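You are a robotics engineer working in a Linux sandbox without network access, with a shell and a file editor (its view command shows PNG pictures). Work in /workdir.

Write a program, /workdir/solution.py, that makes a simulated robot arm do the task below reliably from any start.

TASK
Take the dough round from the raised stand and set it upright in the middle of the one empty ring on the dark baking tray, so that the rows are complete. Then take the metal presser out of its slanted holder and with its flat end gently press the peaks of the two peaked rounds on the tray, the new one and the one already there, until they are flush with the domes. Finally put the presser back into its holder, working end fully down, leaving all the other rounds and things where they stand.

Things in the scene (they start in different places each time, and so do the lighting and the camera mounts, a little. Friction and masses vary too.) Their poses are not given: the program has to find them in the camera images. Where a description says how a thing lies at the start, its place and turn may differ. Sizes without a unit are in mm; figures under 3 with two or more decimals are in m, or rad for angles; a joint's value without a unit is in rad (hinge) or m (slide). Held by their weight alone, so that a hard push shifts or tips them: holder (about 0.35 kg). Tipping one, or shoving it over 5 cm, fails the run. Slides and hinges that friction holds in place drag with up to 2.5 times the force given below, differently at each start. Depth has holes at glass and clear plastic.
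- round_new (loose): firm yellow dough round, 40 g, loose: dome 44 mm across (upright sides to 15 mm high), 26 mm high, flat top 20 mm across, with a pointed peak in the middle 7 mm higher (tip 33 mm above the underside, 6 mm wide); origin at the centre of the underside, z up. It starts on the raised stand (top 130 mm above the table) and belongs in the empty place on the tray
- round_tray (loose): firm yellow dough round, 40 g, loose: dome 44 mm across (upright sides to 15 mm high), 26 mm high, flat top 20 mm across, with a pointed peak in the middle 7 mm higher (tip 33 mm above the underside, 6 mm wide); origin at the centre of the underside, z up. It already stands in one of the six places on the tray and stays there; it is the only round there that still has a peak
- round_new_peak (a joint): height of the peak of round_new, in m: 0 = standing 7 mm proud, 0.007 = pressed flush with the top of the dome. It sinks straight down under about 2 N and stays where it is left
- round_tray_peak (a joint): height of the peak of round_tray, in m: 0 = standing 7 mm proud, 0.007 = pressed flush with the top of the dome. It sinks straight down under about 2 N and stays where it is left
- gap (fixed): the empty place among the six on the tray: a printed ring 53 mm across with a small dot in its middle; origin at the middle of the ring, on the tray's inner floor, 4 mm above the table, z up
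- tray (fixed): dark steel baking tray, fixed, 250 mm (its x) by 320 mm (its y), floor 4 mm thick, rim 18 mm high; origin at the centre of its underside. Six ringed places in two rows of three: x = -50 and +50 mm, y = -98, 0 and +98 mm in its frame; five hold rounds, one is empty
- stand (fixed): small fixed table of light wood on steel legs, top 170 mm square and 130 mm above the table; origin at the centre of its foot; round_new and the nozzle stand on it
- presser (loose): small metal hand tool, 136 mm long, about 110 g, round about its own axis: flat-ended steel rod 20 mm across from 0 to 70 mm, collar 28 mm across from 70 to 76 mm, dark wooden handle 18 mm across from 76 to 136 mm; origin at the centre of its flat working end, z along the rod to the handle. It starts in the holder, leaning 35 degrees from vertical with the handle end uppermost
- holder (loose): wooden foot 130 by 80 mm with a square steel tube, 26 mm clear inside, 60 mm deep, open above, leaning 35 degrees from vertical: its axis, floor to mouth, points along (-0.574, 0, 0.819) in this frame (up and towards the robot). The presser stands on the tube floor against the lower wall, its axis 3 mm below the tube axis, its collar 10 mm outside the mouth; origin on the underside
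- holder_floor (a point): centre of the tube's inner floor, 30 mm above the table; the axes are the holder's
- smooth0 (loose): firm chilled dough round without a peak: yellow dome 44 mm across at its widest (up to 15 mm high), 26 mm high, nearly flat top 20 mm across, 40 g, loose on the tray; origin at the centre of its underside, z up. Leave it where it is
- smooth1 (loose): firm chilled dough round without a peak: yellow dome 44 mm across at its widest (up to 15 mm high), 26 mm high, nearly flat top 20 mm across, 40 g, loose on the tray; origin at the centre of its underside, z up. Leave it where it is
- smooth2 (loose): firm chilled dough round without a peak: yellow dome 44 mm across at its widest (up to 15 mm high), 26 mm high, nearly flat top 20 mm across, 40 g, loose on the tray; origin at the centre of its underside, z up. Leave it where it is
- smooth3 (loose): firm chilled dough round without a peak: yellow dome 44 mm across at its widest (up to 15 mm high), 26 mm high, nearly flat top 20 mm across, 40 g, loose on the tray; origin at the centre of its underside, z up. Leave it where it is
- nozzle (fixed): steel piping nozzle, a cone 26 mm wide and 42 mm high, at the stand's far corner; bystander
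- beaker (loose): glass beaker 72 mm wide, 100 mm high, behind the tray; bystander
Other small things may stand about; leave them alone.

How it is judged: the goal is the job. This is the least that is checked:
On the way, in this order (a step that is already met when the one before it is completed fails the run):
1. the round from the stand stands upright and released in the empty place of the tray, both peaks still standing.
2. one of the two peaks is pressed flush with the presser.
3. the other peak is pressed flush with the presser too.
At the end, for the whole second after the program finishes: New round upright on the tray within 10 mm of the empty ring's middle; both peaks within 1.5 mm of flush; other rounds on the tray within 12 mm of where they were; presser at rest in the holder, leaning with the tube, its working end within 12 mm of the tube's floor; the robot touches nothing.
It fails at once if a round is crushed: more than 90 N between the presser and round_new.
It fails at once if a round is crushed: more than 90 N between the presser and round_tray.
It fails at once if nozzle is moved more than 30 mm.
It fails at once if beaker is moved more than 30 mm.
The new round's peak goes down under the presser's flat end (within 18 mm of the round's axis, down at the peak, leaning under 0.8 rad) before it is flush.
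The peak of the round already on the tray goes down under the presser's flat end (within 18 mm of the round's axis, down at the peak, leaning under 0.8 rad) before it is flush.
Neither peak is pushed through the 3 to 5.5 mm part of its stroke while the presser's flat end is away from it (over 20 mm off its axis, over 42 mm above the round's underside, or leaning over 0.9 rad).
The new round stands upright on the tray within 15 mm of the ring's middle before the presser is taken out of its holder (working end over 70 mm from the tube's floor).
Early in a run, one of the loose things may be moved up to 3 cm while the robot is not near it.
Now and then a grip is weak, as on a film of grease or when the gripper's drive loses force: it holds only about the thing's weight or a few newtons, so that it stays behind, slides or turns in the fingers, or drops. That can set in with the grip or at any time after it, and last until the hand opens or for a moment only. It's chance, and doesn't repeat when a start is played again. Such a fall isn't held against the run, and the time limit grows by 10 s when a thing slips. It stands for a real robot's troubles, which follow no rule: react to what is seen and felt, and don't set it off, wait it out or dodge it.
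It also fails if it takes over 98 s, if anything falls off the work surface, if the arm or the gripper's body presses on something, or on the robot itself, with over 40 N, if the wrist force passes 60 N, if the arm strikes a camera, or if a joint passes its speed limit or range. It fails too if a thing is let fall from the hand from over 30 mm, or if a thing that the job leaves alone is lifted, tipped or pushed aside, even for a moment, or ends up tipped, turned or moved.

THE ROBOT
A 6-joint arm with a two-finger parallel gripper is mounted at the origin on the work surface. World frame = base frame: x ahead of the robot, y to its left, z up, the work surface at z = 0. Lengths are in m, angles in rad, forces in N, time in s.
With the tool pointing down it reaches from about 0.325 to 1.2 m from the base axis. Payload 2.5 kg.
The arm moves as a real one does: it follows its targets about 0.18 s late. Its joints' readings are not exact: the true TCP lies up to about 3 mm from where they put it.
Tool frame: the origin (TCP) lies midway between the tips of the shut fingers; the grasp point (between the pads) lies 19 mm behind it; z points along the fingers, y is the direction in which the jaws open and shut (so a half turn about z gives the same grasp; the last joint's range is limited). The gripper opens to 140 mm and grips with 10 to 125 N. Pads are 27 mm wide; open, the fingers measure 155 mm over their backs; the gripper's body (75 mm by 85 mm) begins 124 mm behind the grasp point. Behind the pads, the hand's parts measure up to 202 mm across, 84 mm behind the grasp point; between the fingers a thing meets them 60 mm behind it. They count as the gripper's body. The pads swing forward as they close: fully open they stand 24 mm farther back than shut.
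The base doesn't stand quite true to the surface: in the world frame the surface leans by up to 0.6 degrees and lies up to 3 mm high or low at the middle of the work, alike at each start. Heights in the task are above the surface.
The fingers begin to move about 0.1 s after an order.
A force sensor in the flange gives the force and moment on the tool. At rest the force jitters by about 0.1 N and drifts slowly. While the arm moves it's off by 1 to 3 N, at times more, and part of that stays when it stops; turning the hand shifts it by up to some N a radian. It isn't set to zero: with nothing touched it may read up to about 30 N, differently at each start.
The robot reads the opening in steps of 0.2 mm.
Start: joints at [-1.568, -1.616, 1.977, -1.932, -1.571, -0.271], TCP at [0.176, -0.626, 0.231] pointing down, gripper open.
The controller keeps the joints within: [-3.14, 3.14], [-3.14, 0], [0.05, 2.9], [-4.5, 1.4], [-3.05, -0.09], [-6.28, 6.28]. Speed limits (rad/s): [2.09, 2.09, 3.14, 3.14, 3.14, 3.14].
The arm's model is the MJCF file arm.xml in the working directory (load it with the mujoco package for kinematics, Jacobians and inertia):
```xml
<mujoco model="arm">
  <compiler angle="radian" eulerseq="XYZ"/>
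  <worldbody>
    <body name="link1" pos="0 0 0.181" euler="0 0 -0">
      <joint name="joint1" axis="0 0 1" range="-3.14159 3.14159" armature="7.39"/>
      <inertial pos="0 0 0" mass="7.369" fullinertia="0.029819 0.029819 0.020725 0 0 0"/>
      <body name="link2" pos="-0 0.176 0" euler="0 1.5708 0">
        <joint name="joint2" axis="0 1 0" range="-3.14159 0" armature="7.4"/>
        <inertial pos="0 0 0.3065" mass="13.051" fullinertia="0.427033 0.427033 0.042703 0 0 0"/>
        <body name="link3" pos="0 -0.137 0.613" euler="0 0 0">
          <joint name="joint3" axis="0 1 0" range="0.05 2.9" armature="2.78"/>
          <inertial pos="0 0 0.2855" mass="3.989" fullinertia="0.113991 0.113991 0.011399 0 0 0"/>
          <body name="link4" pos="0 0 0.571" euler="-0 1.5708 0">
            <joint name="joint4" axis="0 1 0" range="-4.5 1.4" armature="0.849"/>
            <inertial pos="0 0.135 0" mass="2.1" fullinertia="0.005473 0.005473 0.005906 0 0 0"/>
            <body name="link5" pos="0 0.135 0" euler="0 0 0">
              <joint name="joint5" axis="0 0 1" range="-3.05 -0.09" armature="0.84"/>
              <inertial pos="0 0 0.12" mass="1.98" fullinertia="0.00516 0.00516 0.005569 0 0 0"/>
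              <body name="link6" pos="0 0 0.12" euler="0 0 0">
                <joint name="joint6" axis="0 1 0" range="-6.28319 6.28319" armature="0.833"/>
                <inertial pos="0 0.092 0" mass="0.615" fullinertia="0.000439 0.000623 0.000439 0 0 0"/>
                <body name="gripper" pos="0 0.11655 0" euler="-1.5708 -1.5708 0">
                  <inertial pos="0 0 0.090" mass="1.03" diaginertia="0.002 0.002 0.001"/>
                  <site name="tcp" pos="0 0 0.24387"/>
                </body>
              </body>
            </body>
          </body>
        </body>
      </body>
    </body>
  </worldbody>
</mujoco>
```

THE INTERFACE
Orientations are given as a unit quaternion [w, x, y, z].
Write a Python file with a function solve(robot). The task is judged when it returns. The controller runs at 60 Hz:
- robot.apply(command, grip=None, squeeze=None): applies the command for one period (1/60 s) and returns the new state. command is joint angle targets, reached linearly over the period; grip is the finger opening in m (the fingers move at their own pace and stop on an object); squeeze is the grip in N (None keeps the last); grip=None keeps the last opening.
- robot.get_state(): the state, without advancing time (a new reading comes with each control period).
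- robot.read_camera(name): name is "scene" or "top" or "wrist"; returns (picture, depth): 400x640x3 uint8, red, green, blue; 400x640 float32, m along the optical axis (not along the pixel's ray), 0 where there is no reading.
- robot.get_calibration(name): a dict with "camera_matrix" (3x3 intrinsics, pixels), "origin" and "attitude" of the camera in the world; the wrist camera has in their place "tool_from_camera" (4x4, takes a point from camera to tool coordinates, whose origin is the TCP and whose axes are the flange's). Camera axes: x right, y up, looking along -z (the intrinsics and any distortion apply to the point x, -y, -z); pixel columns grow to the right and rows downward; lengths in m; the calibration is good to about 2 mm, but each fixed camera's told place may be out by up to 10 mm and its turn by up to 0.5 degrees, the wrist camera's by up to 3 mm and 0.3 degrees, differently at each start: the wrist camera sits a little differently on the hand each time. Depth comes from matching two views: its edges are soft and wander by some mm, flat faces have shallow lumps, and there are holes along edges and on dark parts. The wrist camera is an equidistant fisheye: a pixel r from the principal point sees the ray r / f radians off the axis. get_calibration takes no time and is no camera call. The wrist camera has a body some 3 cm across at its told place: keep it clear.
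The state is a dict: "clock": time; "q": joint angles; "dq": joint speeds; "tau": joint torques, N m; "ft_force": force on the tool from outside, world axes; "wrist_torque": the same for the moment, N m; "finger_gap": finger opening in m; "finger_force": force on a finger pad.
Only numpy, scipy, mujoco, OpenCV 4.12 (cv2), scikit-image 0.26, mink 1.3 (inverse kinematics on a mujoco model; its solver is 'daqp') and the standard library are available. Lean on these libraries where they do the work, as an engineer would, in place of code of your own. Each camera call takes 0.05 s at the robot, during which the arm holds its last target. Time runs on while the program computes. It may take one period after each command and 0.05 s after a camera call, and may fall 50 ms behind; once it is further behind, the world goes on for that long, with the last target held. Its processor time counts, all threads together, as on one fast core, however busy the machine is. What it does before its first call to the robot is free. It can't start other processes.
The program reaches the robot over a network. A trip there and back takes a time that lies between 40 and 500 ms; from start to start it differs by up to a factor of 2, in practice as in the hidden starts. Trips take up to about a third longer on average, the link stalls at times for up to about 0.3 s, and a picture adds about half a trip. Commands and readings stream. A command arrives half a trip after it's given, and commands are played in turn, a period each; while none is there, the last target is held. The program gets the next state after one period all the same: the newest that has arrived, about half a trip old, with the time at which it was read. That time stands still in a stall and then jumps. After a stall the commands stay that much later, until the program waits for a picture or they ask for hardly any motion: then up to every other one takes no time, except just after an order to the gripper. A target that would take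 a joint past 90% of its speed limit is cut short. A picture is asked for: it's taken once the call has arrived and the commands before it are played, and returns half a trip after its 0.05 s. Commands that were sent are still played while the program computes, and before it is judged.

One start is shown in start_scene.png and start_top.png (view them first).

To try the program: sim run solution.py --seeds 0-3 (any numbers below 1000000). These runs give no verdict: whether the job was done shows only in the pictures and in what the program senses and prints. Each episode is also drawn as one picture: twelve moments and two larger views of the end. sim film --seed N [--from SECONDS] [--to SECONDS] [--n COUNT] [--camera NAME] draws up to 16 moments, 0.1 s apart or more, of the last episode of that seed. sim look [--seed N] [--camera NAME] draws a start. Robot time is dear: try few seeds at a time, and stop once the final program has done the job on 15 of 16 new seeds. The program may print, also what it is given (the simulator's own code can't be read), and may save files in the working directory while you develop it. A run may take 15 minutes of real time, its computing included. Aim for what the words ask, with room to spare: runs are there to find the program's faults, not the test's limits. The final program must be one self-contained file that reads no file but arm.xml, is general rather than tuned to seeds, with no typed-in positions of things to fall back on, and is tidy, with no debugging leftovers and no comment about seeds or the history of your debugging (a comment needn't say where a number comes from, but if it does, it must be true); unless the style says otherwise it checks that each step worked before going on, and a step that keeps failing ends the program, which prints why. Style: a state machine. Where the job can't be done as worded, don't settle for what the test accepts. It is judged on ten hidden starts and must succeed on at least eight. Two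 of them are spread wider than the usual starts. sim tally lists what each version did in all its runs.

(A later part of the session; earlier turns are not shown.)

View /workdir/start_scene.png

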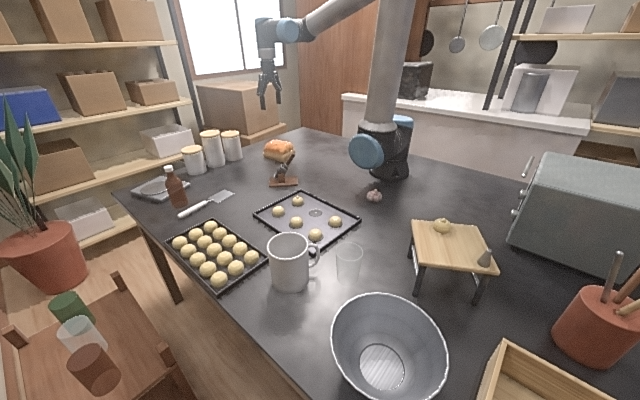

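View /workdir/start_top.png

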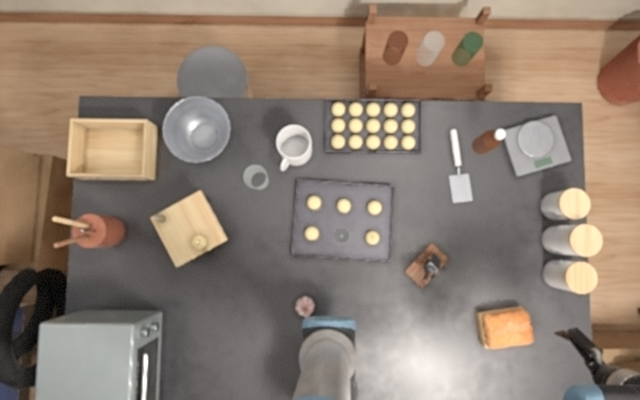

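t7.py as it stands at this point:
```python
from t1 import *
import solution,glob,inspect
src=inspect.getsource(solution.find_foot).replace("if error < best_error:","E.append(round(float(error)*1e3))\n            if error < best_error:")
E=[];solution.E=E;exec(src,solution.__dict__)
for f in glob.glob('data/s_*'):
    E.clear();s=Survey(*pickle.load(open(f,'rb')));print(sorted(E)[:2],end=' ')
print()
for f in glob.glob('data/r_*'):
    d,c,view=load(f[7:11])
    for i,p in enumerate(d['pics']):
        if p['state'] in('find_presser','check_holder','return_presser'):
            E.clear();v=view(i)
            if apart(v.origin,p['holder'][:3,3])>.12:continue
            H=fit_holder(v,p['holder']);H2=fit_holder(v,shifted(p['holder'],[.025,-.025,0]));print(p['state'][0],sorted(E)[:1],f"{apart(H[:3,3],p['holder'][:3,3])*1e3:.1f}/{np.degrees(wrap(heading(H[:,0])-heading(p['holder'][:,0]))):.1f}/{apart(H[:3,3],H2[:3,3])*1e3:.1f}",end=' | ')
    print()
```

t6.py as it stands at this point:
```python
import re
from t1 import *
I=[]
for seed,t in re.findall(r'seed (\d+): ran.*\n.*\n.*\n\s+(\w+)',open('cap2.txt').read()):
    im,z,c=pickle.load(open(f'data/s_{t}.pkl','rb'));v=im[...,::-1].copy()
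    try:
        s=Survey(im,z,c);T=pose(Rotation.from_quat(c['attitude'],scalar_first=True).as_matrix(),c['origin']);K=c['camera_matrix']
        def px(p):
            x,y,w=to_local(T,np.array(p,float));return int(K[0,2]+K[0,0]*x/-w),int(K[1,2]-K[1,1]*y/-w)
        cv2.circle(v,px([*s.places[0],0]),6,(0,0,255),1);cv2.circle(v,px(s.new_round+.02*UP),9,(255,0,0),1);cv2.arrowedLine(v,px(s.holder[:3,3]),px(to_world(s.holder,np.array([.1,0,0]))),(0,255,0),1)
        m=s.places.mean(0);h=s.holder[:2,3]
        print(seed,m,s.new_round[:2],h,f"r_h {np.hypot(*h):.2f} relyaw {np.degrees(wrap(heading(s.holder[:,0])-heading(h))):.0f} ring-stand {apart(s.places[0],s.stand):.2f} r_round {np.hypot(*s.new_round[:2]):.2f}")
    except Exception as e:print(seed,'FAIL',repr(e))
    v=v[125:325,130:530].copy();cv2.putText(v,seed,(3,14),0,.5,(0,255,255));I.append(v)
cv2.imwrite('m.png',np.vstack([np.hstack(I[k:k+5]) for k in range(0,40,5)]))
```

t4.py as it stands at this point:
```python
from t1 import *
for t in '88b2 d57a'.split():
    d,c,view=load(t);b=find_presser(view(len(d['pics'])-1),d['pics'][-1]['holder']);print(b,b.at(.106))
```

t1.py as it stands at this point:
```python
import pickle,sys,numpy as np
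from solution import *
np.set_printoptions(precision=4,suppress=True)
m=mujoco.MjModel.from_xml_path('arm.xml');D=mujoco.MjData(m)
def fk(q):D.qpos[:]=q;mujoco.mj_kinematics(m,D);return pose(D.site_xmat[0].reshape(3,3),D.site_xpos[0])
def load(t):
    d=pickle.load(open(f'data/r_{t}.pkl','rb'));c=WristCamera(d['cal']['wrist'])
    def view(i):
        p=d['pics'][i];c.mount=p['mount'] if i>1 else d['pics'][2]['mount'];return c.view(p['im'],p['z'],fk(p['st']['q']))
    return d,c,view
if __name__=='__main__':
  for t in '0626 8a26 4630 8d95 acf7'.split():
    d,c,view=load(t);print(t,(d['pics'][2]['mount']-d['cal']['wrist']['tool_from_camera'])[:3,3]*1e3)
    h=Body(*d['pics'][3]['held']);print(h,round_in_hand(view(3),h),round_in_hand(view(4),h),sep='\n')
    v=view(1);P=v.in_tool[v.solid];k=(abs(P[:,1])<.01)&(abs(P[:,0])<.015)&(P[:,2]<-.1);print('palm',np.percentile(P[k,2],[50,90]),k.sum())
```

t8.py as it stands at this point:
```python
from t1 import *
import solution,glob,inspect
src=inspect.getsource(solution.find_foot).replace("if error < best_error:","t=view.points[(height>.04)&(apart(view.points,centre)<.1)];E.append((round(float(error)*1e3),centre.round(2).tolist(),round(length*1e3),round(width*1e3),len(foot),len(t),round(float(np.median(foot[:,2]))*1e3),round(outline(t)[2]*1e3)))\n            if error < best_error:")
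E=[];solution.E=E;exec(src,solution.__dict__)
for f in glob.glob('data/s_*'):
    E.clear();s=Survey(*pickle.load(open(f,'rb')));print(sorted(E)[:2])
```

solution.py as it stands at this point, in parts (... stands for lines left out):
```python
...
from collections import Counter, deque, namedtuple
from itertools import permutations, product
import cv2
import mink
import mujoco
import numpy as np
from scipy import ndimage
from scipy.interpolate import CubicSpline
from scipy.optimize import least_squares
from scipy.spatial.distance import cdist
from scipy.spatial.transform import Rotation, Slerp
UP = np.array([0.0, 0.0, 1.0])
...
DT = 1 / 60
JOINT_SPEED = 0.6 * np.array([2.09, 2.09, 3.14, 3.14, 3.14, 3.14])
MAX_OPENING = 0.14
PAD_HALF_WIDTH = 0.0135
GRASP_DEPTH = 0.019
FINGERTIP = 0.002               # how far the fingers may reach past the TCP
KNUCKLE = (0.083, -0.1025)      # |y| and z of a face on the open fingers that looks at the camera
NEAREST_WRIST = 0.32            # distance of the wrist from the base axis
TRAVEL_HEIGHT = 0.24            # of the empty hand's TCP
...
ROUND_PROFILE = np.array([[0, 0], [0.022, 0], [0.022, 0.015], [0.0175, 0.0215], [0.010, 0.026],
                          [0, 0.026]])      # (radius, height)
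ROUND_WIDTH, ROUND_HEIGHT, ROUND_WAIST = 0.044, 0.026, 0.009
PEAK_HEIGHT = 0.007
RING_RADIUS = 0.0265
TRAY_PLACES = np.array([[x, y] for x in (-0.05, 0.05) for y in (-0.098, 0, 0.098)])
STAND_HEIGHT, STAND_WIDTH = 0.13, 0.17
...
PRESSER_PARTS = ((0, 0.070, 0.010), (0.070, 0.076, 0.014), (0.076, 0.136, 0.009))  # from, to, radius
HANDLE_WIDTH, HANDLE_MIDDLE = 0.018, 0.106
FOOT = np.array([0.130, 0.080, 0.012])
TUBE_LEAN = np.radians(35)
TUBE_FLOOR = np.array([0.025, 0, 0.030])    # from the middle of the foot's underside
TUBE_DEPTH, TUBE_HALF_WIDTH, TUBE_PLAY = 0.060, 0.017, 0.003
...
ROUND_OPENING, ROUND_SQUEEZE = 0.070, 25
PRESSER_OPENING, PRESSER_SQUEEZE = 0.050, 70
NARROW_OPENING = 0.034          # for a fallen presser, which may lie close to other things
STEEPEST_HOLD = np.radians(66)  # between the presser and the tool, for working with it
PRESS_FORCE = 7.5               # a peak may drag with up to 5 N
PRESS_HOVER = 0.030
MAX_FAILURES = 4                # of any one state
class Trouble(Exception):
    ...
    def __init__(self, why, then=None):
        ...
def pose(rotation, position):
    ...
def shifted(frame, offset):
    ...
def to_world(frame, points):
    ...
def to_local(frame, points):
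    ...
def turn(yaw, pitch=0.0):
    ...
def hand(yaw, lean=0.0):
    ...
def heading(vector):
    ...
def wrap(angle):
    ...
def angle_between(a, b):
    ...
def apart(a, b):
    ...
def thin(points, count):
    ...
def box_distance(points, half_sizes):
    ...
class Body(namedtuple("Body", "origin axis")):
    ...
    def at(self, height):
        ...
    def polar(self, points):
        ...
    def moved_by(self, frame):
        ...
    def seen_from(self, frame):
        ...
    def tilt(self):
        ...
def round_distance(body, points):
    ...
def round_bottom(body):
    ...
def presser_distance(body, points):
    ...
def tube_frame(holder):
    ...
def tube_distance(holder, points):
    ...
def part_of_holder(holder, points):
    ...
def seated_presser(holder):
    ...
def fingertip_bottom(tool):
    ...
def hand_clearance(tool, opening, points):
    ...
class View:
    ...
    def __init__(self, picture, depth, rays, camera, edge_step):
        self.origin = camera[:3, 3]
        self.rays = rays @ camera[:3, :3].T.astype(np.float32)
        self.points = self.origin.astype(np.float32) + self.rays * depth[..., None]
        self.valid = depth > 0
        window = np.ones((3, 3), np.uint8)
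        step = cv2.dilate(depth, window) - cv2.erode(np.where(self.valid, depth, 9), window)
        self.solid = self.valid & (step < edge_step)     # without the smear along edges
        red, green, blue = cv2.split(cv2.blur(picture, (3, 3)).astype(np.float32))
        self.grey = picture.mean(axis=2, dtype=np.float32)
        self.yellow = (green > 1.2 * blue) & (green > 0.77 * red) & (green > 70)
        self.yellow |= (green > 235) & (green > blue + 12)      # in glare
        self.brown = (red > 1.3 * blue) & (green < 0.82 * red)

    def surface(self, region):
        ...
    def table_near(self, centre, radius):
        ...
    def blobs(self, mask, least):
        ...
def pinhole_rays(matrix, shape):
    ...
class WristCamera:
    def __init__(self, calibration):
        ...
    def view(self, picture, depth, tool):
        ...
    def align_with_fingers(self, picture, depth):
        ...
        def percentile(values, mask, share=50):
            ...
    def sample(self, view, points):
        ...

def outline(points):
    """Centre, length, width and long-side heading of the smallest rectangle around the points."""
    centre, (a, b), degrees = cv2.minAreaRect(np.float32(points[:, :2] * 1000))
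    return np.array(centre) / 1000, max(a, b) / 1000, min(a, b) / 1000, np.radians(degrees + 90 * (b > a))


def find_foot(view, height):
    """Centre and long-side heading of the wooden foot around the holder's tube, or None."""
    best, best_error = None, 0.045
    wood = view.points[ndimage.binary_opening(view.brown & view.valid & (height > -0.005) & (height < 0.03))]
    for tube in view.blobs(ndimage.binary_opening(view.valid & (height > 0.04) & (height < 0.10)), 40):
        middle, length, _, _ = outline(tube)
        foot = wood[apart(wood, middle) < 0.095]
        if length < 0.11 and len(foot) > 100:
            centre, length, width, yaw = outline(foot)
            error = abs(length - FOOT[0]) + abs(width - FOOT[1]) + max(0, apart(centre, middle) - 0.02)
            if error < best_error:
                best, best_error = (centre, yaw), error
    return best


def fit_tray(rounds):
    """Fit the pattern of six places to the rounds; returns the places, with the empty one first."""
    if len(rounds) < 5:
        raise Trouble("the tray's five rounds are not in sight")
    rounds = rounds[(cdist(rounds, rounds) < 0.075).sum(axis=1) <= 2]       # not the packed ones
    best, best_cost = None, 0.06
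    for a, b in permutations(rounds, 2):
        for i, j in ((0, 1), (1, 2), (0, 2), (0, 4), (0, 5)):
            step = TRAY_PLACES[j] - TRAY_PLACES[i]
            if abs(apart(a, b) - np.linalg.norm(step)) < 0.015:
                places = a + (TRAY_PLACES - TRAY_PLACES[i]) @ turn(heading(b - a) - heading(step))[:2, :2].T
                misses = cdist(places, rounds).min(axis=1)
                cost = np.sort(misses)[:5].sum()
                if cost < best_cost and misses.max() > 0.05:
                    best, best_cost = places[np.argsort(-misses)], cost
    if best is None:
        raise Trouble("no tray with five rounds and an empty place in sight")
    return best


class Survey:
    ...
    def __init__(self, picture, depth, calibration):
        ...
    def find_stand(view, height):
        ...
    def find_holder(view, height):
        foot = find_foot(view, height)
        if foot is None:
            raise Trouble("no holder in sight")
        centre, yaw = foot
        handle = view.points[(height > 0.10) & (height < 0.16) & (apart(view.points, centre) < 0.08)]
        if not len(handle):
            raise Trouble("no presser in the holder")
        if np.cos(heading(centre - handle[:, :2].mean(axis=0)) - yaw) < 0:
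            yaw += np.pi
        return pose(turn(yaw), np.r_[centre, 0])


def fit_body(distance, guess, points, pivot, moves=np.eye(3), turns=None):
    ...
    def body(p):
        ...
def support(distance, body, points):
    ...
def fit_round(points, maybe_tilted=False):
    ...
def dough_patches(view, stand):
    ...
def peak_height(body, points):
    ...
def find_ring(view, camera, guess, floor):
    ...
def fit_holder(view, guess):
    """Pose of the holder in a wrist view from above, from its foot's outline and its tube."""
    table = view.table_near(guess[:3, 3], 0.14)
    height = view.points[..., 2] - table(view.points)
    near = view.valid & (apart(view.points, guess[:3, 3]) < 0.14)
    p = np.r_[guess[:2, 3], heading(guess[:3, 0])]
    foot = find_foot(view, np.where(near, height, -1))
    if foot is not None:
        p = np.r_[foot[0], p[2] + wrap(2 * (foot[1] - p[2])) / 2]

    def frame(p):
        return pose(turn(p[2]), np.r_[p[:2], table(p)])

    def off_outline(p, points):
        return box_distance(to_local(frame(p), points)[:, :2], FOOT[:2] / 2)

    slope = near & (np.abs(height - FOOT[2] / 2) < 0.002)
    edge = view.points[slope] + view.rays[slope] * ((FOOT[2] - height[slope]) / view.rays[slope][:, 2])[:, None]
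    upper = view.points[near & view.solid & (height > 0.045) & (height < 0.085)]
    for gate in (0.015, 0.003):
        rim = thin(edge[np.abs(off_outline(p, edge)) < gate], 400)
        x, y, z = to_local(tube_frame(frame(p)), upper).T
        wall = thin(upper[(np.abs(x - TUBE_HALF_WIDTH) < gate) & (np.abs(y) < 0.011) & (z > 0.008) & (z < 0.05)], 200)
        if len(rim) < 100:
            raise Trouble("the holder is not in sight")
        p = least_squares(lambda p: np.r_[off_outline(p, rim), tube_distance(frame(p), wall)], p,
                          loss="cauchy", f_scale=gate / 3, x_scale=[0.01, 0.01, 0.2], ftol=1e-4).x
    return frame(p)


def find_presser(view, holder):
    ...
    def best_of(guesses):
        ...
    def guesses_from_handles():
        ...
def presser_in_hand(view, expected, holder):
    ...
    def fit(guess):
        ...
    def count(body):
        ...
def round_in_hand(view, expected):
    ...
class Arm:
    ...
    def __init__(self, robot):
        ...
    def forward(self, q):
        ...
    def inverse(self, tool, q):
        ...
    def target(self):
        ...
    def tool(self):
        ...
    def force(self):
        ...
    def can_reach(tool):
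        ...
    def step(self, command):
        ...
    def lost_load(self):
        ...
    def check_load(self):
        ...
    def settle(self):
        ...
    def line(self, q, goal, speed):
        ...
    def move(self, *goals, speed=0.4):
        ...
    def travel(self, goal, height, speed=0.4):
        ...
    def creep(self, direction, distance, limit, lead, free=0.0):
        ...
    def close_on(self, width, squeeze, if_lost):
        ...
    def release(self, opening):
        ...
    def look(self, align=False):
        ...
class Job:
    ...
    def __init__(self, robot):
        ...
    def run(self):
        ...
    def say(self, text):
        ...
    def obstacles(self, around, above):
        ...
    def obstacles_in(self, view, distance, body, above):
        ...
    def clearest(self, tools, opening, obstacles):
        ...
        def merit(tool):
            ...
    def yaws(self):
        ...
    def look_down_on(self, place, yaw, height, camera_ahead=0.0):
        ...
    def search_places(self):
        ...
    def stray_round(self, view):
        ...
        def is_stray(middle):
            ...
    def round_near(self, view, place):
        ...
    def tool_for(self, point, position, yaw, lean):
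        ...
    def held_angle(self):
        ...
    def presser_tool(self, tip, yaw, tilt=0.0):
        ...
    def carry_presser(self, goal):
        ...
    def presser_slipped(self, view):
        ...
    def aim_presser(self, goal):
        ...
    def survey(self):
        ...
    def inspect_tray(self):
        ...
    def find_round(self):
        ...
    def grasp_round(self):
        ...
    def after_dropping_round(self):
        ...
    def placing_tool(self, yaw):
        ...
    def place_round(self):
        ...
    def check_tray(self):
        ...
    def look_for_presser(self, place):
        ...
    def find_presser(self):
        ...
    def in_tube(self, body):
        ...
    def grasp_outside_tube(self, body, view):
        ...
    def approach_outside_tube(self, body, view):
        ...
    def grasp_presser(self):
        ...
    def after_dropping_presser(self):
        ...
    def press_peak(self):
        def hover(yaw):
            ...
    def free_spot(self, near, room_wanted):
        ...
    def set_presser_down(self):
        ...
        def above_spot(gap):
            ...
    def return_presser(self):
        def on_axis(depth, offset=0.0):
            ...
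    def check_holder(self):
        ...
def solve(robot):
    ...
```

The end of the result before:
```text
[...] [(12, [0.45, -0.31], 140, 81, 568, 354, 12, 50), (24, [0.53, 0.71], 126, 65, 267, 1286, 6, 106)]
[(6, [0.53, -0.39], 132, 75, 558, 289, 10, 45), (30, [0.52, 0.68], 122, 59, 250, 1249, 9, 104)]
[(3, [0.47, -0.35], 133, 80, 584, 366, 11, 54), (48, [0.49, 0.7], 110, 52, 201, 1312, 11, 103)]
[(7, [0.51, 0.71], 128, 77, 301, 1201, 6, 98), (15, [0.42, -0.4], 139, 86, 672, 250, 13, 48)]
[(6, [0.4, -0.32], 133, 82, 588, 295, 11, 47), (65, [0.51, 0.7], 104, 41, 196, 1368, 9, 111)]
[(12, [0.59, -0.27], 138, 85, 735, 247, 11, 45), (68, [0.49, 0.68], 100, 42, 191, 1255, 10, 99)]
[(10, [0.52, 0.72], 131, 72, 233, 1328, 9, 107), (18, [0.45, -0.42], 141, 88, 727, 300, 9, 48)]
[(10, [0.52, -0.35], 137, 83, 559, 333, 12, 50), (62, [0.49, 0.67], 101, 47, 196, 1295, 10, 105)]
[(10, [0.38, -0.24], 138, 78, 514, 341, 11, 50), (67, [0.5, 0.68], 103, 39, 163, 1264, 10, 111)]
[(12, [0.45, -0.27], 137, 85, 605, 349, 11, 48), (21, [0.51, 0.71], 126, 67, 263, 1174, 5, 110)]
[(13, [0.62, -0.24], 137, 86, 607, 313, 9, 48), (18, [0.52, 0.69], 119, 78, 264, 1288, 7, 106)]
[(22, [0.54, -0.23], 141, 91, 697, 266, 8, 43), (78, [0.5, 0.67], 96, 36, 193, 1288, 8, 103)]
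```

```bash
cd /workdir; python - <<'E'
s=open('solution.py').read()
a=s.index("def find_foot(");b=s.index("def fit_tray(")
s=s[:a]+'''def find_foot(view, height):
    """Centre and long-side heading of the wooden foot around the holder's slim tube, or None."""
    best, best_error = None, 0.06
    wood = view.points[ndimage.binary_opening(view.brown & view.valid & (height > -0.005) & (height < 0.03))]
    for tube in view.blobs(ndimage.binary_opening(view.valid & (height > 0.04) & (height < 0.17)), 40):
        middle, length, width, _ = outline(tube)
        foot = wood[apart(wood, np.median(tube, axis=0)) < 0.1]
        if length < 0.15 and 0.025 < width < 0.075 and len(foot) > 250:
            centre, length, width, yaw = outline(foot)
            error = abs(length - FOOT[0]) + abs(width - FOOT[1])
            if error < best_error and apart(centre, middle) < 0.05:
                best, best_error = (centre, yaw), error
    return best


'''+s[b:]
s=s.replace("self.brown = (red > 1.3 * blue) & (green < 0.82 * red)","self.brown = (red > 1.27 * blue) & (green < 0.85 * red)")
open('solution.py','w').write(s)
E
sed -i 's/"if error < best_error:","E.append(round(float(error)\*1e3))\\n            if error < best_error:"/"if error < best_error ","E.append(round(float(error)*1e3))\\n            if error < best_error "/' t7.py; python t7.py; python t6.py | awk '{print $1,$(NF-7),$(NF-6),$(NF-4)}' | tr '\n' ';'; python t4.py
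```

```text
[26] [19] [30] [31] [18] [26] [3] [29] [32] [23] [24] [27] [14] [25] [16] [18, 30] [12] [24] [25] [9] [14] [30] [30] [8] [2] [11] [11] [24] [22] [18] [16] [26] [21] [21] [27] [25] [21] 100 r_h 0.66 4;101 r_h 0.62 -7;102 r_h 0.60 -12;103 r_h 0.68 20;104 r_h 0.65 -38;105 r_h 0.51 -5;106 r_h 0.68 3;107 r_h 0.61 -5;108 r_h 0.65 6;109 r_h 0.63 22;110 r_h 0.66 9;111 r_h 0.60 21;112 r_h 0.63 11;113 r_h 0.69 -14;114 r_h 0.62 29;115 r_h 0.66 13;116 r_h 0.52 -24;117 r_h 0.53 -18;118 r_h 0.58 3;119 r_h 0.59 -13;120 r_h 0.63 17;121 r_h 0.61 -6;122 r_h 0.45 13;123 r_h 0.69 -28;124 r_h 0.54 5;125 r_h 0.59 -4;126 r_h 0.58 25;127 r_h 0.54 22;128 r_h 0.58 -11;129 r_h 0.64 -22;130 r_h 0.64 4;131 r_h 0.52 -20;132 r_h 0.57 4;133 r_h 0.67 1;134 r_h 0.60 6;135 r_h 0.58 13;136 r_h 0.61 -6;137 137 FAIL Trouble('no presser in the holder') 137 Trouble('no;138 r_h 0.55 24;139 r_h 0.67 -1;Body(origin=array([0.4859, 0.0089, 0.0095]), axis=array([-0.9333,  0.3155,  0.1714])) [0.387  0.0423 0.0277]
Body(origin=array([ 0.4507, -0.2066,  0.0056]), axis=array([-0.9963, -0.0476,  0.0713])) [ 0.3451 -0.2117  0.0131]
Traceback (most recent call last):
  File "/workdir/t7.py", line 6, in <module>
    E.clear();s=Survey(*pickle.load(open(f,'rb')));print(sorted(E)[:2],end=' ')
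                ~~~~~~^^^^^^^^^^^^^^^^^^^^^^^^^^^^
  File "/workdir/solution.py", line 360, in __init__
    self.holder = self.find_holder(view, height)
                  ~~~~~~~~~~~~~~~~^^^^^^^^^^^^^^
  File "/workdir/solution.py", line 391, in find_holder
    raise Trouble("no presser in the holder")
solution.Trouble: no presser in the holder
```

```bash
cd /workdir; sed -i 's/self.brown = (red > 1.27 \* blue) & (green < 0.85 \* red)/self.brown = (red > 1.3 * blue) \& (green < 0.83 * red)/' solution.py; cat > t8.py <<'E'
from t1 import *
import solution,glob,inspect
src=inspect.getsource(solution.find_foot).replace("if error < best_error ","E.append((round(float(error)*1e3),centre.round(2).tolist(),round(length*1e3),round(width*1e3),len(foot),len(tube),round(tube[:,2].max()*1e3),round(float(apart(centre,middle))*1e3)))\n            if error < best_error ")
E=[];solution.E=E;exec(src,solution.__dict__)
for f in glob.glob('data/s_*'):
    E.clear()
    try:s=Survey(*pickle.load(open(f,'rb')))
    except Trouble as e:print(e)
    print(sorted(E)[:3])
E
python t8.py
```

```text
[(19, [0.45, -0.4], 137, 92, 782, 238, 140, 12)]
[(7, [0.53, -0.35], 133, 84, 537, 308, 140, 10)]
[(25, [0.48, -0.42], 142, 92, 709, 298, 133, 11)]
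[(23, [0.54, -0.32], 143, 91, 705, 351, 135, 11)]
[(7, [0.44, -0.29], 135, 82, 562, 292, 139, 11)]
[(16, [0.52, -0.25], 138, 88, 609, 362, 131, 15)]
[(14, [0.46, -0.45], 131, 67, 498, 282, 137, 27)]
[(22, [0.5, -0.46], 142, 90, 752, 335, 135, 14)]
[(28, [0.54, -0.4], 145, 94, 765, 314, 140, 12)]
[(15, [0.59, -0.27], 141, 85, 646, 297, 139, 13)]
[(17, [0.47, -0.22], 138, 88, 756, 283, 139, 12)]
[(20, [0.6, -0.34], 139, 91, 792, 221, 133, 12)]
[(6, [0.54, -0.33], 135, 79, 550, 293, 137, 9)]
[(21, [0.52, -0.26], 140, 91, 698, 308, 132, 13)]
[(8, [0.55, -0.35], 134, 83, 621, 238, 138, 14)]
[(7, [0.46, -0.37], 136, 81, 615, 365, 135, 13), (30, [0.74, 0.75], 110, 90, 735, 390, 87, 50)]
[(3, [0.45, -0.38], 132, 79, 581, 341, 136, 12)]
[(16, [0.45, -0.41], 138, 87, 685, 277, 136, 12)]
[(17, [0.45, -0.24], 138, 89, 694, 348, 138, 11)]
[(1, [0.5, -0.36], 129, 80, 599, 312, 140, 13)]
[(3, [0.56, -0.4], 128, 81, 568, 228, 133, 10)]
[(24, [0.48, -0.31], 142, 92, 660, 338, 137, 14)]
[(23, [0.45, -0.33], 139, 94, 688, 318, 135, 12)]
[(15, [0.5, -0.33], 127, 68, 474, 291, 135, 9)]
[(17, [0.47, -0.26], 126, 68, 471, 348, 141, 21)]
[(9, [0.53, -0.38], 129, 72, 485, 318, 132, 16)]
[(2, [0.47, -0.37], 129, 79, 523, 311, 136, 9)]
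[(17, [0.52, -0.44], 139, 88, 661, 298, 137, 10)]
[(13, [0.44, -0.31], 137, 85, 612, 349, 133, 11)]
[(6, [0.53, -0.39], 135, 79, 603, 288, 133, 12)]
[(6, [0.47, -0.35], 135, 82, 618, 366, 133, 9)]
[(20, [0.42, -0.4], 141, 89, 710, 239, 134, 17)]
[(12, [0.4, -0.32], 136, 85, 650, 286, 140, 10)]
[(18, [0.59, -0.27], 140, 88, 775, 245, 138, 15)]
[(21, [0.45, -0.42], 142, 89, 758, 296, 132, 12)]
[(17, [0.52, -0.35], 140, 87, 629, 323, 137, 11)]
[(13, [0.38, -0.24], 140, 83, 571, 340, 129, 20)]
[(21, [0.45, -0.27], 140, 91, 636, 346, 133, 11), (26, [0.7, 0.77], 120, 64, 428, 350, 86, 26)]
[(17, [0.62, -0.24], 140, 88, 676, 313, 132, 9)]
[(26, [0.54, -0.23], 143, 93, 751, 257, 135, 17)]
```

```bash
cd /workdir; python - <<'E'
s=open('solution.py').read()
def rep(a,b):
    global s
    assert s.count(a)==1,a
    s=s.replace(a,b)
rep("def find_foot(view, height):","def find_foot(view, height, least_top):")
rep("0.025 < width < 0.075 and len(foot) > 250:","0.025 < width < 0.075 and len(foot) > 250 and tube[:, 2].max() > least_top:")
rep('''        foot = find_foot(view, height)
        if foot is None:
            raise Trouble("no holder in sight")''','''        foot = find_foot(view, height, least_top=0.115)
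        if foot is None:
            raise Trouble("no holder with the presser in it in sight")''')
rep('''(apart(view.points, centre) < 0.08)]
        if not len(handle):
            raise Trouble("no presser in the holder")
''','''(apart(view.points, centre) < 0.11)]
''')
rep("find_foot(view, np.where(near, height, -1))","find_foot(view, np.where(near, height, -1), least_top=0.07)")
open('solution.py','w').write(s)
E
python t7.py; python t6.py | grep -c FAIL; sed -n '/^class Job/,$p' solution.py; awk 'length>120' solution.py
```

```text
[19] [7] [25] [23] [7] [16] [14] [22] [28] [15] [17] [20] [6] [21] [8] [7] [3] [16] [17] [1] [3] [24] [23] [15] [17] [9] [2] [17] [13] [6] [6] [20] [12] [18] [21] [17] [13] [21] [17] [26] 
f [6] 4.7/4.7/0.0 | 
f [9] 3.8/0.5/0.0 | r [10] 0.8/0.1/0.0 | c [9] 0.3/-0.0/0.0 | 
f [7] 1.4/0.1/0.0 | r [8] 0.3/0.4/0.0 | r [6] 0.4/0.4/0.1 | c [4] 0.3/-0.3/0.0 | 
f [8] 4.3/5.1/0.0 | r [7] 0.5/0.1/0.0 | c [5] 0.8/-0.5/0.0 | 
f [12] 6.5/-0.8/0.0 | r [11] 0.3/-0.1/0.0 | c [11] 0.3/-0.3/0.0 | 
f [6] 4.7/4.7/0.0 | r [5] 0.4/-0.3/0.0 | c [6] 0.5/0.1/0.0 | 

f [7] 5.5/4.3/0.0 | 
f [14] 3.3/6.2/0.1 | r [12] 0.1/0.0/0.0 | c [11] 0.2/-0.4/0.0 | 
f [8] 5.2/0.2/0.0 | f [9] 0.2/-0.4/0.1 | f [9] 0.9/-0.7/0.0 | f [11] 0.6/0.2/0.0 | r [7] 0.7/0.5/0.0 | c [10] 0.7/-0.2/0.0 | 
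f [9] 3.4/5.0/0.0 | r [5] 0.2/0.1/0.0 | c [8] 0.2/-0.0/0.0 | 
f [8] 3.2/-1.2/0.0 | r [6] 0.6/0.3/0.1 | c [8] 0.3/0.4/0.1 | 
f [9] 4.7/4.9/0.1 | r [10] 0.5/-0.1/0.0 | c [5] 0.1/-0.6/0.0 | 
f [10] 3.5/-1.3/0.1 | r [10] 0.5/0.3/0.0 | c [13] 0.4/-0.1/0.0 | 
f [7] 4.2/-1.0/0.0 | f [10] 0.2/0.4/0.0 | 
f [13] 3.5/5.9/0.0 | r [12] 0.2/0.1/0.1 | c [11] 1.6/-0.4/0.0 | 
f [8] 4.7/4.6/0.0 | r [8] 0.4/0.2/0.0 | c [6] 0.2/-0.6/0.0 | 
f [8] 2.5/-0.0/0.0 | r [7] 0.3/0.4/0.0 | c [6] 0.4/-0.2/0.0 | 
f [11] 3.6/-0.0/0.1 | r [10] 0.1/-0.4/0.0 | c [10] 0.1/-0.1/0.0 | 
f [8] 5.7/-0.4/0.0 | r [8] 0.4/-0.1/0.0 | c [10] 0.3/-0.1/0.0 | 
f [2] 6.2/-0.3/0.0 | r [3] 0.4/0.1/0.0 | c [5] 0.1/0.1/0.0 | 
0
class Job:
    """Each state is a method that returns the next state, or raises Trouble."""

    def __init__(self, robot):
        self.robot, self.arm = robot, Arm(robot)
        self.failures = Counter()   # by state
        self.scene = None           # the Survey
        self.ring = None            # middle of the empty place
        self.around_ring = None     # points of the rounds and the rim next to it
        self.tray_view = None       # tool pose that shows the whole tray
        self.others = None          # where the tray's five rounds stand
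        self.holder = None
        self.found = None           # the thing to grasp next, and the view that showed it
        self.held = None            # pose of the held thing in the tool frame
        self.peaks = None           # once known: the rounds still to be pressed
        self.last_seen = None       # where to look for the thing to grasp

    def run(self):
        state = self.survey
        while state is not None:
            try:
                state = state()
            except Trouble as trouble:
                name = state.__name__
                self.failures[name] += 1
                self.say(f"{name}: {trouble}")
                if self.failures[name] >= MAX_FAILURES:
                    self.say(f"giving up: {name} failed {MAX_FAILURES} times")
                    return
                state = trouble.then or state
        self.say("done")

    def say(self, text):
        print(f"{self.arm.state['clock']:5.1f} s  {text}")

    # Helpers

    def obstacles(self, around, above):
        things = self.scene.things
        return things[(apart(things, around) < 0.35) & (things[:, 2] > max(above, 0.045))]

    def obstacles_in(self, view, distance, body, above):
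        """What the hand must avoid while it grasps `body`."""
        points = view.points[view.solid & view.beyond_hand]
        points = thin(points[(points[:, 2] > above) & (apart(points, body.origin) < 0.2)], 2000)
        return np.vstack([points[distance(body, points) > 0.008], self.obstacles(body.origin, above)])

    def clearest(self, tools, opening, obstacles):
        """Of the reachable tool poses, one with room around the hand and little turning to do."""
        now = self.arm.target
        obstacles = thin(obstacles, 1500)

        def merit(tool):
            turning = Rotation.from_matrix(now[:3, :3].T @ tool[:3, :3]).magnitude()
            winding = abs(wrap(heading(tool[:3, 0]) - heading(tool[:3, 3])))
            return min(hand_clearance(tool, opening, obstacles), 0.03) - 0.003 * (turning + winding)

        tools = [tool for tool in tools if self.arm.can_reach(tool)]
        if not tools:
            raise Trouble("the place is out of reach")
        return max(tools, key=merit)

    def yaws(self):
        return heading(self.arm.target[:3, 0]) + np.radians(np.arange(-180, 180, 15))

    def look_down_on(self, place, yaw, height, camera_ahead=0.0):
        """Bring the camera of the empty hand over a place and take a picture."""
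        back = (self.arm.camera.mount[0, 3] - camera_ahead) * turn(yaw)[:, 0]
        position = np.r_[place[:2] - back[:2], height]
        position[:2] *= max(1, (NEAREST_WRIST + 0.03) / np.hypot(*position[:2]))
        self.arm.travel(pose(hand(yaw), position), max(height, TRAVEL_HEIGHT))
        return self.arm.look()

    def search_places(self):
        """Where a dropped thing may lie: under the hand, on the tray or along the ways to it."""
        tray, holder, stand = self.scene.places.mean(axis=0), self.holder[:2, 3], self.scene.stand
        places = [tray, holder, stand, (tray + holder) / 2, (tray + stand) / 2]
        return sorted(places, key=lambda place: apart(place, self.last_seen))[:4]

    def stray_round(self, view):
        """The round in the view that is none of those that are to stay, or None."""
        def is_stray(middle):
            known = np.any(apart(self.others, middle) < 0.033) or np.any(apart(self.scene.lookalikes, middle) < 0.02)
            return apart(middle, view.origin) < 0.25 and (middle[2] > 0.1 or not known)

        patches = [patch for patch in dough_patches(view, self.scene.stand) if is_stray(patch.mean(axis=0))]
        for patch in sorted(patches, key=lambda patch: apart(patch.mean(axis=0), self.last_seen))[:2]:
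            body = fit_round(patch, maybe_tilted=True)
            if body is not None:
                return body
        return None

    def round_near(self, view, place):
        """The upright round at a place and the height of its peak."""
        for patch in dough_patches(view, self.scene.stand):
            if apart(patch.mean(axis=0), place) < 0.04:
                body = fit_round(patch)
                if body is not None:
                    return body, peak_height(body, patch)
        raise Trouble("a round is not standing where it was")

    def tool_for(self, point, position, yaw, lean):
        """Tool pose that puts a point of the tool frame at a position."""
        attitude = hand(yaw, lean)
        return pose(attitude, position - attitude @ point)

    def held_angle(self):
        """Angle between the held thing's axis and the tool's."""
        return np.arctan2(-self.held.axis[0], -self.held.axis[2])

    def presser_tool(self, tip, yaw, tilt=0.0):
        return self.tool_for(self.held.origin, tip, yaw, self.held_angle() - tilt)

    def carry_presser(self, goal):
        """Carry the presser to a tool pose, over the holder unless it stays above the tray."""
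        tips = [to_world(tool, self.held.origin) for tool in (self.arm.target, goal)]
        on_tray = all(apart(self.scene.places, tip).min() < 0.05 and tip[2] < 0.08 for tip in tips)
        tip_height = 0.065 if on_tray else 0.125
        reach = max(end[2, 3] - tip[2] for end, tip in zip((self.arm.target, goal), tips))
        self.arm.travel(goal, tip_height + max(reach, 0) + 0.005, speed=0.3)

    def presser_slipped(self, view):
        """Measure the presser in the hand anew; returns whether it has moved there."""
        seen = presser_in_hand(view, self.held, self.holder)
        if seen is None:
            raise Trouble("the presser cannot be made out in the hand")
        slid = np.linalg.norm(seen.at(HANDLE_MIDDLE) - self.held.at(HANDLE_MIDDLE))
        turned = angle_between(seen.axis, self.held.axis)
        self.held = seen
        return slid > 0.004 or turned > np.radians(4)

    def aim_presser(self, goal):
        """Bring the presser to the tool pose `goal()` and look, making sure that the grip holds."""
        for _ in range(2):
            if not np.radians(10) < self.held_angle() < STEEPEST_HOLD:
                break
            self.carry_presser(goal())
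            view = self.arm.look()
            if not self.presser_slipped(view):
                return view
            self.say("the presser has moved in the hand")
        raise Trouble("the presser is not held well", self.set_presser_down)

    # States: the round

    def survey(self):
        picture, depth = self.robot.read_camera("top")
        self.scene = Survey(picture, depth, self.robot.get_calibration("top"))
        self.holder, self.last_seen = self.scene.holder, self.scene.new_round
        return self.inspect_tray

    def inspect_tray(self):
        places = self.scene.places
        middle = places.mean(axis=0)
        yaw = outline(places)[3] + np.pi / 2
        yaw = heading(middle) + wrap(2 * (yaw - heading(middle))) / 2
        self.tray_view = self.tool_for(self.arm.camera.mount[:3, 3] * [1, 0, 0], np.r_[middle, 0.15], yaw, 0)
        self.arm.travel(self.tray_view, TRAVEL_HEIGHT, speed=0.5)
        view = self.arm.look(align=True)

        fits = [fit_round(patch) for patch in dough_patches(view, self.scene.stand)
                if apart(patch.mean(axis=0), middle) < 0.18]
        seen = np.array([body.origin[:2] for body in fits if body is not None])
        self.scene.places = fit_tray(seen)
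        self.others = seen[cdist(self.scene.places[1:], seen).argmin(axis=1)]
        floor = view.table_near(middle, 0.11)
        self.ring = find_ring(view, self.arm.camera, self.scene.places[0], floor)

        error = self.scene.places.mean(axis=0) - middle          # of the top camera
        for rough in (self.scene.things, self.scene.lookalikes, self.scene.stand, self.last_seen, self.holder[:3, 3]):
            rough[..., :2] += error
        near_ring = view.points[view.solid & view.beyond_hand & (apart(view.points, self.ring) < 0.12)]
        self.around_ring = thin(near_ring[near_ring[:, 2] > self.ring[2] + 0.008], 400)
        return self.find_round

    def find_round(self):
        place = self.last_seen
        self.arm.opening = ROUND_OPENING
        above = self.obstacles(place, place[2] + 0.02)
        yaw = heading(self.clearest([pose(hand(yaw), place) for yaw in self.yaws()], ROUND_OPENING, above)[:3, 0])
        view = self.look_down_on(place, yaw, 0.22, camera_ahead=0.04)
        body = self.stray_round(view)
        for place in self.search_places() if body is None else ():
            view = self.look_down_on(place, heading(place), TRAVEL_HEIGHT)
            body = self.stray_round(view)
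            if body is not None:
                self.last_seen = body.origin
                return self.find_round
        if body is None:
            raise Trouble("the new round is out of sight or has turned over")
        self.found, self.last_seen = (body, view), body.origin
        return self.grasp_round if apart(body.origin, view.origin) < 0.12 else self.find_round

    def grasp_round(self):
        body, view = self.found
        waist, ground = body.at(ROUND_WAIST), round_bottom(body)
        point = np.array([0, 0, -0.004])
        if body.tilt < np.radians(12):
            attitudes = [(yaw, 0) for yaw in self.yaws()]
        else:                       # tilted: lean one way now and the other way to set it down
            lean = min(body.tilt / 2, np.radians(50))
            attitudes = [(heading(body.axis), lean), (heading(-body.axis), -lean)]
        obstacles = self.obstacles_in(view, round_distance, body, ground + 0.007)
        tool = self.clearest([self.tool_for(point, waist, *attitude) for attitude in attitudes],
                             ROUND_OPENING, obstacles)
        tool = shifted(tool, max(0, ground + 0.0035 - fingertip_bottom(tool)) * UP)
        if hand_clearance(tool, ROUND_OPENING, obstacles) < 0:
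            raise Trouble("there is no room for the hand around the round", self.find_round)

        self.arm.move(shifted(tool, 0.05 * UP), tool, speed=0.18)
        self.arm.close_on(ROUND_WIDTH, ROUND_SQUEEZE, self.after_dropping_round)
        held = body.seen_from(self.arm.target)
        self.held = Body(held.origin * [1, 0, 1], held.axis)
        self.arm.move(shifted(self.arm.target, 0.02 * UP), speed=0.1)
        seen = round_in_hand(self.arm.look(), self.held)
        if seen is None or np.linalg.norm(seen.at(ROUND_WAIST) - self.held.at(ROUND_WAIST)) > 0.004:
            self.arm.move(shifted(tool, 0.004 * UP), speed=0.1)
            self.arm.release(ROUND_OPENING)
            raise Trouble("the round did not come up with the hand", self.find_round)
        return self.place_round

    def after_dropping_round(self):
        self.arm.release(ROUND_OPENING)
        below = self.arm.tool[:3, 3]
        self.last_seen = np.r_[below[:2], STAND_HEIGHT * (apart(below, self.scene.stand) < 0.1)]
        return self.find_round

    def placing_tool(self, yaw):
        """Tool pose that rests the held round in the ring, as upright as the hand can lean."""
        lean = np.clip(self.held_angle(), -np.radians(50), np.radians(50))
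        tool = self.tool_for(self.held.at(ROUND_WAIST), self.ring, yaw, lean * (abs(lean) > np.radians(6)))
        lowest = min(round_bottom(self.held.moved_by(tool)), fingertip_bottom(tool) - 0.002)
        return shifted(tool, (self.ring[2] - lowest) * UP)

    def place_round(self):
        tool = self.clearest([self.placing_tool(yaw) for yaw in self.yaws()], ROUND_OPENING,
                             np.vstack([self.obstacles(self.ring, 0), self.around_ring]))
        self.arm.travel(shifted(tool, 0.025 * UP), max(0.195, self.arm.target[2, 3]), speed=0.25)
        self.held = round_in_hand(self.arm.look(), self.held) or self.held
        tool = self.placing_tool(heading(tool[:3, 0]))
        self.arm.move(shifted(tool, 0.002 * UP), speed=0.15)
        self.arm.creep(-UP, 0.0015, limit=2, lead=0.0006)
        self.arm.release(ROUND_OPENING)
        self.arm.move(shifted(self.arm.target, 0.03 * UP), speed=0.2)
        return self.check_tray

    def check_tray(self):
        self.arm.travel(self.tray_view, max(0.15, self.arm.target[2, 3]))
        view = self.arm.look()
        self.last_seen = self.ring
        new = self.stray_round(view)
        if new is None or new.tilt > np.radians(12) or apart(new.origin, self.ring) > 0.006:
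            raise Trouble("the round is not upright in the middle of the ring", self.find_round)
        self.say(f"the round stands {1000 * apart(new.origin, self.ring):.1f} mm from the ring's middle")
        rounds = [self.round_near(view, place) for place in self.others]
        old, peak = max(rounds, key=lambda found: found[1])
        if self.peaks is not None:
            moved = max(apart(body.origin, place) for (body, _), place in zip(rounds, self.others))
            self.say(f"the other rounds are within {1000 * moved:.1f} mm of where they stood")
            return None
        if peak < 0.003:
            raise Trouble("none of the tray's rounds shows a peak")
        self.peaks = sorted([new, old], key=lambda body: -apart(body.origin, self.holder[:3, 3]))
        self.last_seen = self.holder[:3, 3]
        return self.find_presser

    # States: the presser

    def look_for_presser(self, place):
        """Look down on a place; if the holder is there, measure it anew."""
        if apart(place, self.holder[:3, 3]) > 0.12:
            return self.look_down_on(place, heading(place), 0.19)
        view = self.look_down_on(place, heading(self.holder[:3, 0]), 0.19)
        self.holder = fit_holder(view, self.holder)
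        return view

    def find_presser(self):
        self.arm.opening = PRESSER_OPENING
        view = self.look_for_presser(self.last_seen)
        body = find_presser(view, self.holder)
        for place in self.search_places() if body is None else ():
            body = find_presser(self.look_down_on(place, heading(place), TRAVEL_HEIGHT), self.holder)
            if body is not None:
                self.last_seen = body.at(HANDLE_MIDDLE)
                return self.find_presser
        if body is None:
            raise Trouble("the presser is nowhere in sight")
        self.found = body, view
        return self.grasp_presser

    def in_tube(self, body):
        local = body.seen_from(tube_frame(self.holder))
        return np.abs(local.origin[:2]).max() < TUBE_HALF_WIDTH and local.origin[2] < TUBE_DEPTH and local.tilt < 0.3

    def grasp_outside_tube(self, body, view):
        """Tool pose for the handle of a standing or fallen presser, clear of what lies around it."""
        cloud = view.points[view.solid & view.beyond_hand & (apart(view.points, body.at(HANDLE_MIDDLE)) < 0.09)]
        cloud = cloud[presser_distance(body, cloud) > 0.004]
        tall = self.obstacles_in(view, presser_distance, body, 0.035)
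        yaws = self.yaws() if body.tilt < np.radians(8) else [heading(-body.axis)]
        best_lean = max(TUBE_LEAN - body.tilt, -TUBE_LEAN)
        for lean in (best_lean, best_lean + np.radians(10), 0):
            tools = []
            for yaw, along in product(yaws, (0,) if len(yaws) > 1 else (0, -0.008, 0.012)):
                handle = body.at(HANDLE_MIDDLE + along)
                tool = self.tool_for(np.array([0, 0, -GRASP_DEPTH]), handle, yaw, lean)
                x, y, _ = to_local(pose(turn(yaw), tool[:3, 3]), cloud).T
                under = cloud[(np.abs(x) < 0.022) & (np.abs(y) < NARROW_OPENING / 2 + 0.009), 2]
                ground = np.percentile(under if len(under) > 20 else cloud[:, 2], 98)
                tool = shifted(tool, tool[:3, 2] * max(0, ground + 0.002 - fingertip_bottom(tool)) / tool[2, 2])
                if (fingertip_bottom(tool) < handle[2] - 0.002 and self.arm.can_reach(tool)
                        and hand_clearance(tool, NARROW_OPENING, tall) > 0.004):
                    tools.append(tool)
            if tools:
                return self.clearest(tools, NARROW_OPENING, tall)
        raise Trouble("the hand cannot get at the presser's handle", self.find_presser)

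    def approach_outside_tube(self, body, view):
        """Bring the fingers over the handle and make sure from close by that it is not rolling."""
        self.arm.opening = NARROW_OPENING
        tool = self.grasp_outside_tube(body, view)
        self.arm.travel(shifted(tool, -0.08 * tool[:3, 2]), 0.17, speed=0.3)
        again = find_presser(self.arm.look(), self.holder)
        if again is None or np.linalg.norm(again.at(HANDLE_MIDDLE) - body.at(HANDLE_MIDDLE)) > 0.005:
            raise Trouble("the presser is not lying still", self.find_presser)
        return tool

    def grasp_presser(self):
        body, view = self.found
        tube, in_tube = tube_frame(self.holder), self.in_tube(body)
        if in_tube:
            handle = body.at(HANDLE_MIDDLE)
            body = Body(handle - HANDLE_MIDDLE * tube[:3, 2], tube[:3, 2])
            upright, leaning = (self.tool_for(np.array([0, 0, -GRASP_DEPTH]), handle, heading(self.holder[:3, 0]), lean)
                                for lean in np.radians([0, 15]))
            tool = upright if self.arm.can_reach(shifted(upright, 0.1 * tube[:3, 2])) else leaning
            self.arm.move(shifted(tool, 0.06 * UP), tool, speed=0.18)
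        else:
            tool = self.approach_outside_tube(body, view)
            self.arm.move(tool, speed=0.12)
        self.arm.close_on(HANDLE_WIDTH, PRESSER_SQUEEZE, self.after_dropping_presser)
        tool = self.arm.target
        held = body.seen_from(tool)
        self.held = Body(held.origin * [1, 0, 1], held.axis * [1, 0, 1] / np.linalg.norm(held.axis[::2]))

        out, free = (tube[:3, 2], 0.002 * tube[:3, 0]) if in_tube else (UP, 0)
        self.arm.move(shifted(tool, free + 0.025 * out), speed=0.08)
        if self.presser_slipped(self.arm.look()):
            raised = np.clip((to_world(self.arm.target, self.held.origin) - body.origin) @ out - 0.002, 0, 0.023)
            self.arm.creep(-out, raised, limit=4, lead=0.001, free=raised)
            raise Trouble("the presser did not come up with the hand", self.after_dropping_presser)
        if in_tube:
            self.arm.move(shifted(tool, free + (TUBE_DEPTH + 0.015) * out), speed=0.15)
        return self.press_peak if self.peaks else self.return_presser

    def after_dropping_presser(self):
        self.arm.release(NARROW_OPENING)
        tool = self.arm.target
        self.arm.move(shifted(tool, -0.05 * tool[:3, 2]), speed=0.2)
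        self.last_seen = tool[:3, 3]
        return self.find_presser

    def press_peak(self):
        def hover(yaw):
            return self.presser_tool(self.peaks[0].at(ROUND_HEIGHT + PRESS_HOVER), yaw)

        place = self.peaks[0].origin
        lowered = [shifted(hover(yaw), -PRESS_HOVER * UP) for yaw in self.yaws()]
        yaw = heading(self.clearest(lowered, HANDLE_WIDTH, self.obstacles(place, 0))[:3, 0])
        view = self.aim_presser(lambda: hover(yaw))
        self.peaks[0], before = self.round_near(view, place)
        top = self.peaks[0].at(ROUND_HEIGHT)

        self.arm.move(self.presser_tool(top + (PEAK_HEIGHT + 0.003) * UP, yaw), speed=0.1)
        met = self.arm.creep(-UP, PEAK_HEIGHT + 0.008, PRESS_FORCE, lead=0.0007, free=PEAK_HEIGHT + 0.003)
        self.arm.move(hover(yaw), speed=0.1)
        view = self.arm.look()
        self.peaks[0], after = self.round_near(view, place)
        gave_way = self.presser_slipped(view)
        if not met or after > 0.002:
            if gave_way and self.failures["press_peak"]:
                raise Trouble("the presser gives way in the hand", self.set_presser_down)
            raise Trouble("the peak is not flush yet")
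        self.say(f"peak pressed from {1000 * before:.1f} to {1000 * after:.1f} mm")
        self.peaks.pop(0)
        return self.press_peak if self.peaks else self.return_presser

    def free_spot(self, near, room_wanted):
        """A place on the table that is within easy reach and has room around it."""
        spots = self.scene.bare_table
        spots = spots[(np.abs(np.hypot(spots[:, 0], spots[:, 1]) - 0.58) < 0.16) & (apart(spots, near) < 0.5)]
        taken = np.vstack([thin(self.scene.things, 3000)[:, :2], self.scene.places])
        room = np.minimum(cdist(spots[:, :2], taken).min(axis=1), apart(spots, self.holder[:3, 3]) - 0.07)
        return spots[np.argmax(np.minimum(room, room_wanted) - 0.1 * apart(spots, near))] * [1, 1, 0]

    def set_presser_down(self):
        """Put a badly held presser on the table, to grasp it afresh.

        It is stood on its flat end or, if held nearly crosswise, laid with its handle to the side.
        """
        lying = self.held_angle() > STEEPEST_HOLD
        spot = self.free_spot(self.arm.target[:3, 3], 0.10 if lying else 0.08)
        yaw = heading(spot)
        if lying:
            sideways = yaw + np.radians([-110, 110])
            yaw = sideways[np.argmin(np.abs(wrap(sideways - heading(self.arm.target[:3, 0]))))]

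        def above_spot(gap):
            if not lying:
                return self.presser_tool(spot + gap * UP, yaw)
            tip = spot + 0.068 * turn(yaw)[:, 0] + (PRESSER_PARTS[0][2] + gap) * UP
            tool = self.presser_tool(tip, yaw, np.radians(86))
            return shifted(tool, max(0, spot[2] + gap + 0.002 - fingertip_bottom(tool)) * UP)

        for _ in range(2):
            self.carry_presser(above_spot(0.04))
            view = self.arm.look()
            if not self.presser_slipped(view):
                break
        spot[2] = view.table_near(spot, 0.06)(spot)
        self.arm.move(above_spot(0.003), speed=0.1)
        self.arm.creep(-UP, 0.002 if lying else 0.004, limit=2, lead=0.0006, free=0.003)
        return self.after_dropping_presser

    def return_presser(self):
        def on_axis(depth, offset=0.0):
            tip = to_world(tube_frame(self.holder), np.array([offset, 0, depth]))
            return self.presser_tool(tip, heading(self.holder[:3, 0]), TUBE_LEAN)

        view = self.aim_presser(lambda: on_axis(TUBE_DEPTH + 0.015))
        self.holder = fit_holder(view, self.holder)
        inward = -tube_frame(self.holder)[:3, 2]
        self.arm.move(on_axis(TUBE_DEPTH + 0.005), speed=0.08)
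        entered = not self.arm.creep(inward, 0.010, limit=3, lead=0.002)
        if not entered or self.arm.creep(inward, 0.050, limit=6, lead=0.004, free=0.055):
            self.arm.move(shifted(self.arm.target, -inward * 0.01), on_axis(TUBE_DEPTH + 0.015), speed=0.08)
            raise Trouble("the presser caught on the tube")
        self.arm.move(on_axis(0.002, -0.0015))
        self.arm.release(PRESSER_OPENING)
        return self.check_holder

    def check_holder(self):
        tool = self.arm.target
        self.arm.move(shifted(tool, -0.06 * tool[:3, 2]), speed=0.2)
        self.last_seen = self.holder[:3, 3]
        view = self.look_for_presser(self.last_seen)
        body = find_presser(view, self.holder)
        seat = seated_presser(self.holder)
        if body is None or np.linalg.norm(body.origin - seat.origin) > 0.008:
            raise Trouble("the presser is not seated in the holder", self.find_presser)
        self.say(f"presser back, {1000 * (body.origin - seat.origin) @ seat.axis:.1f} mm above the tube's floor")
        return self.check_tray


def solve(robot):
    Job(robot).run()
```

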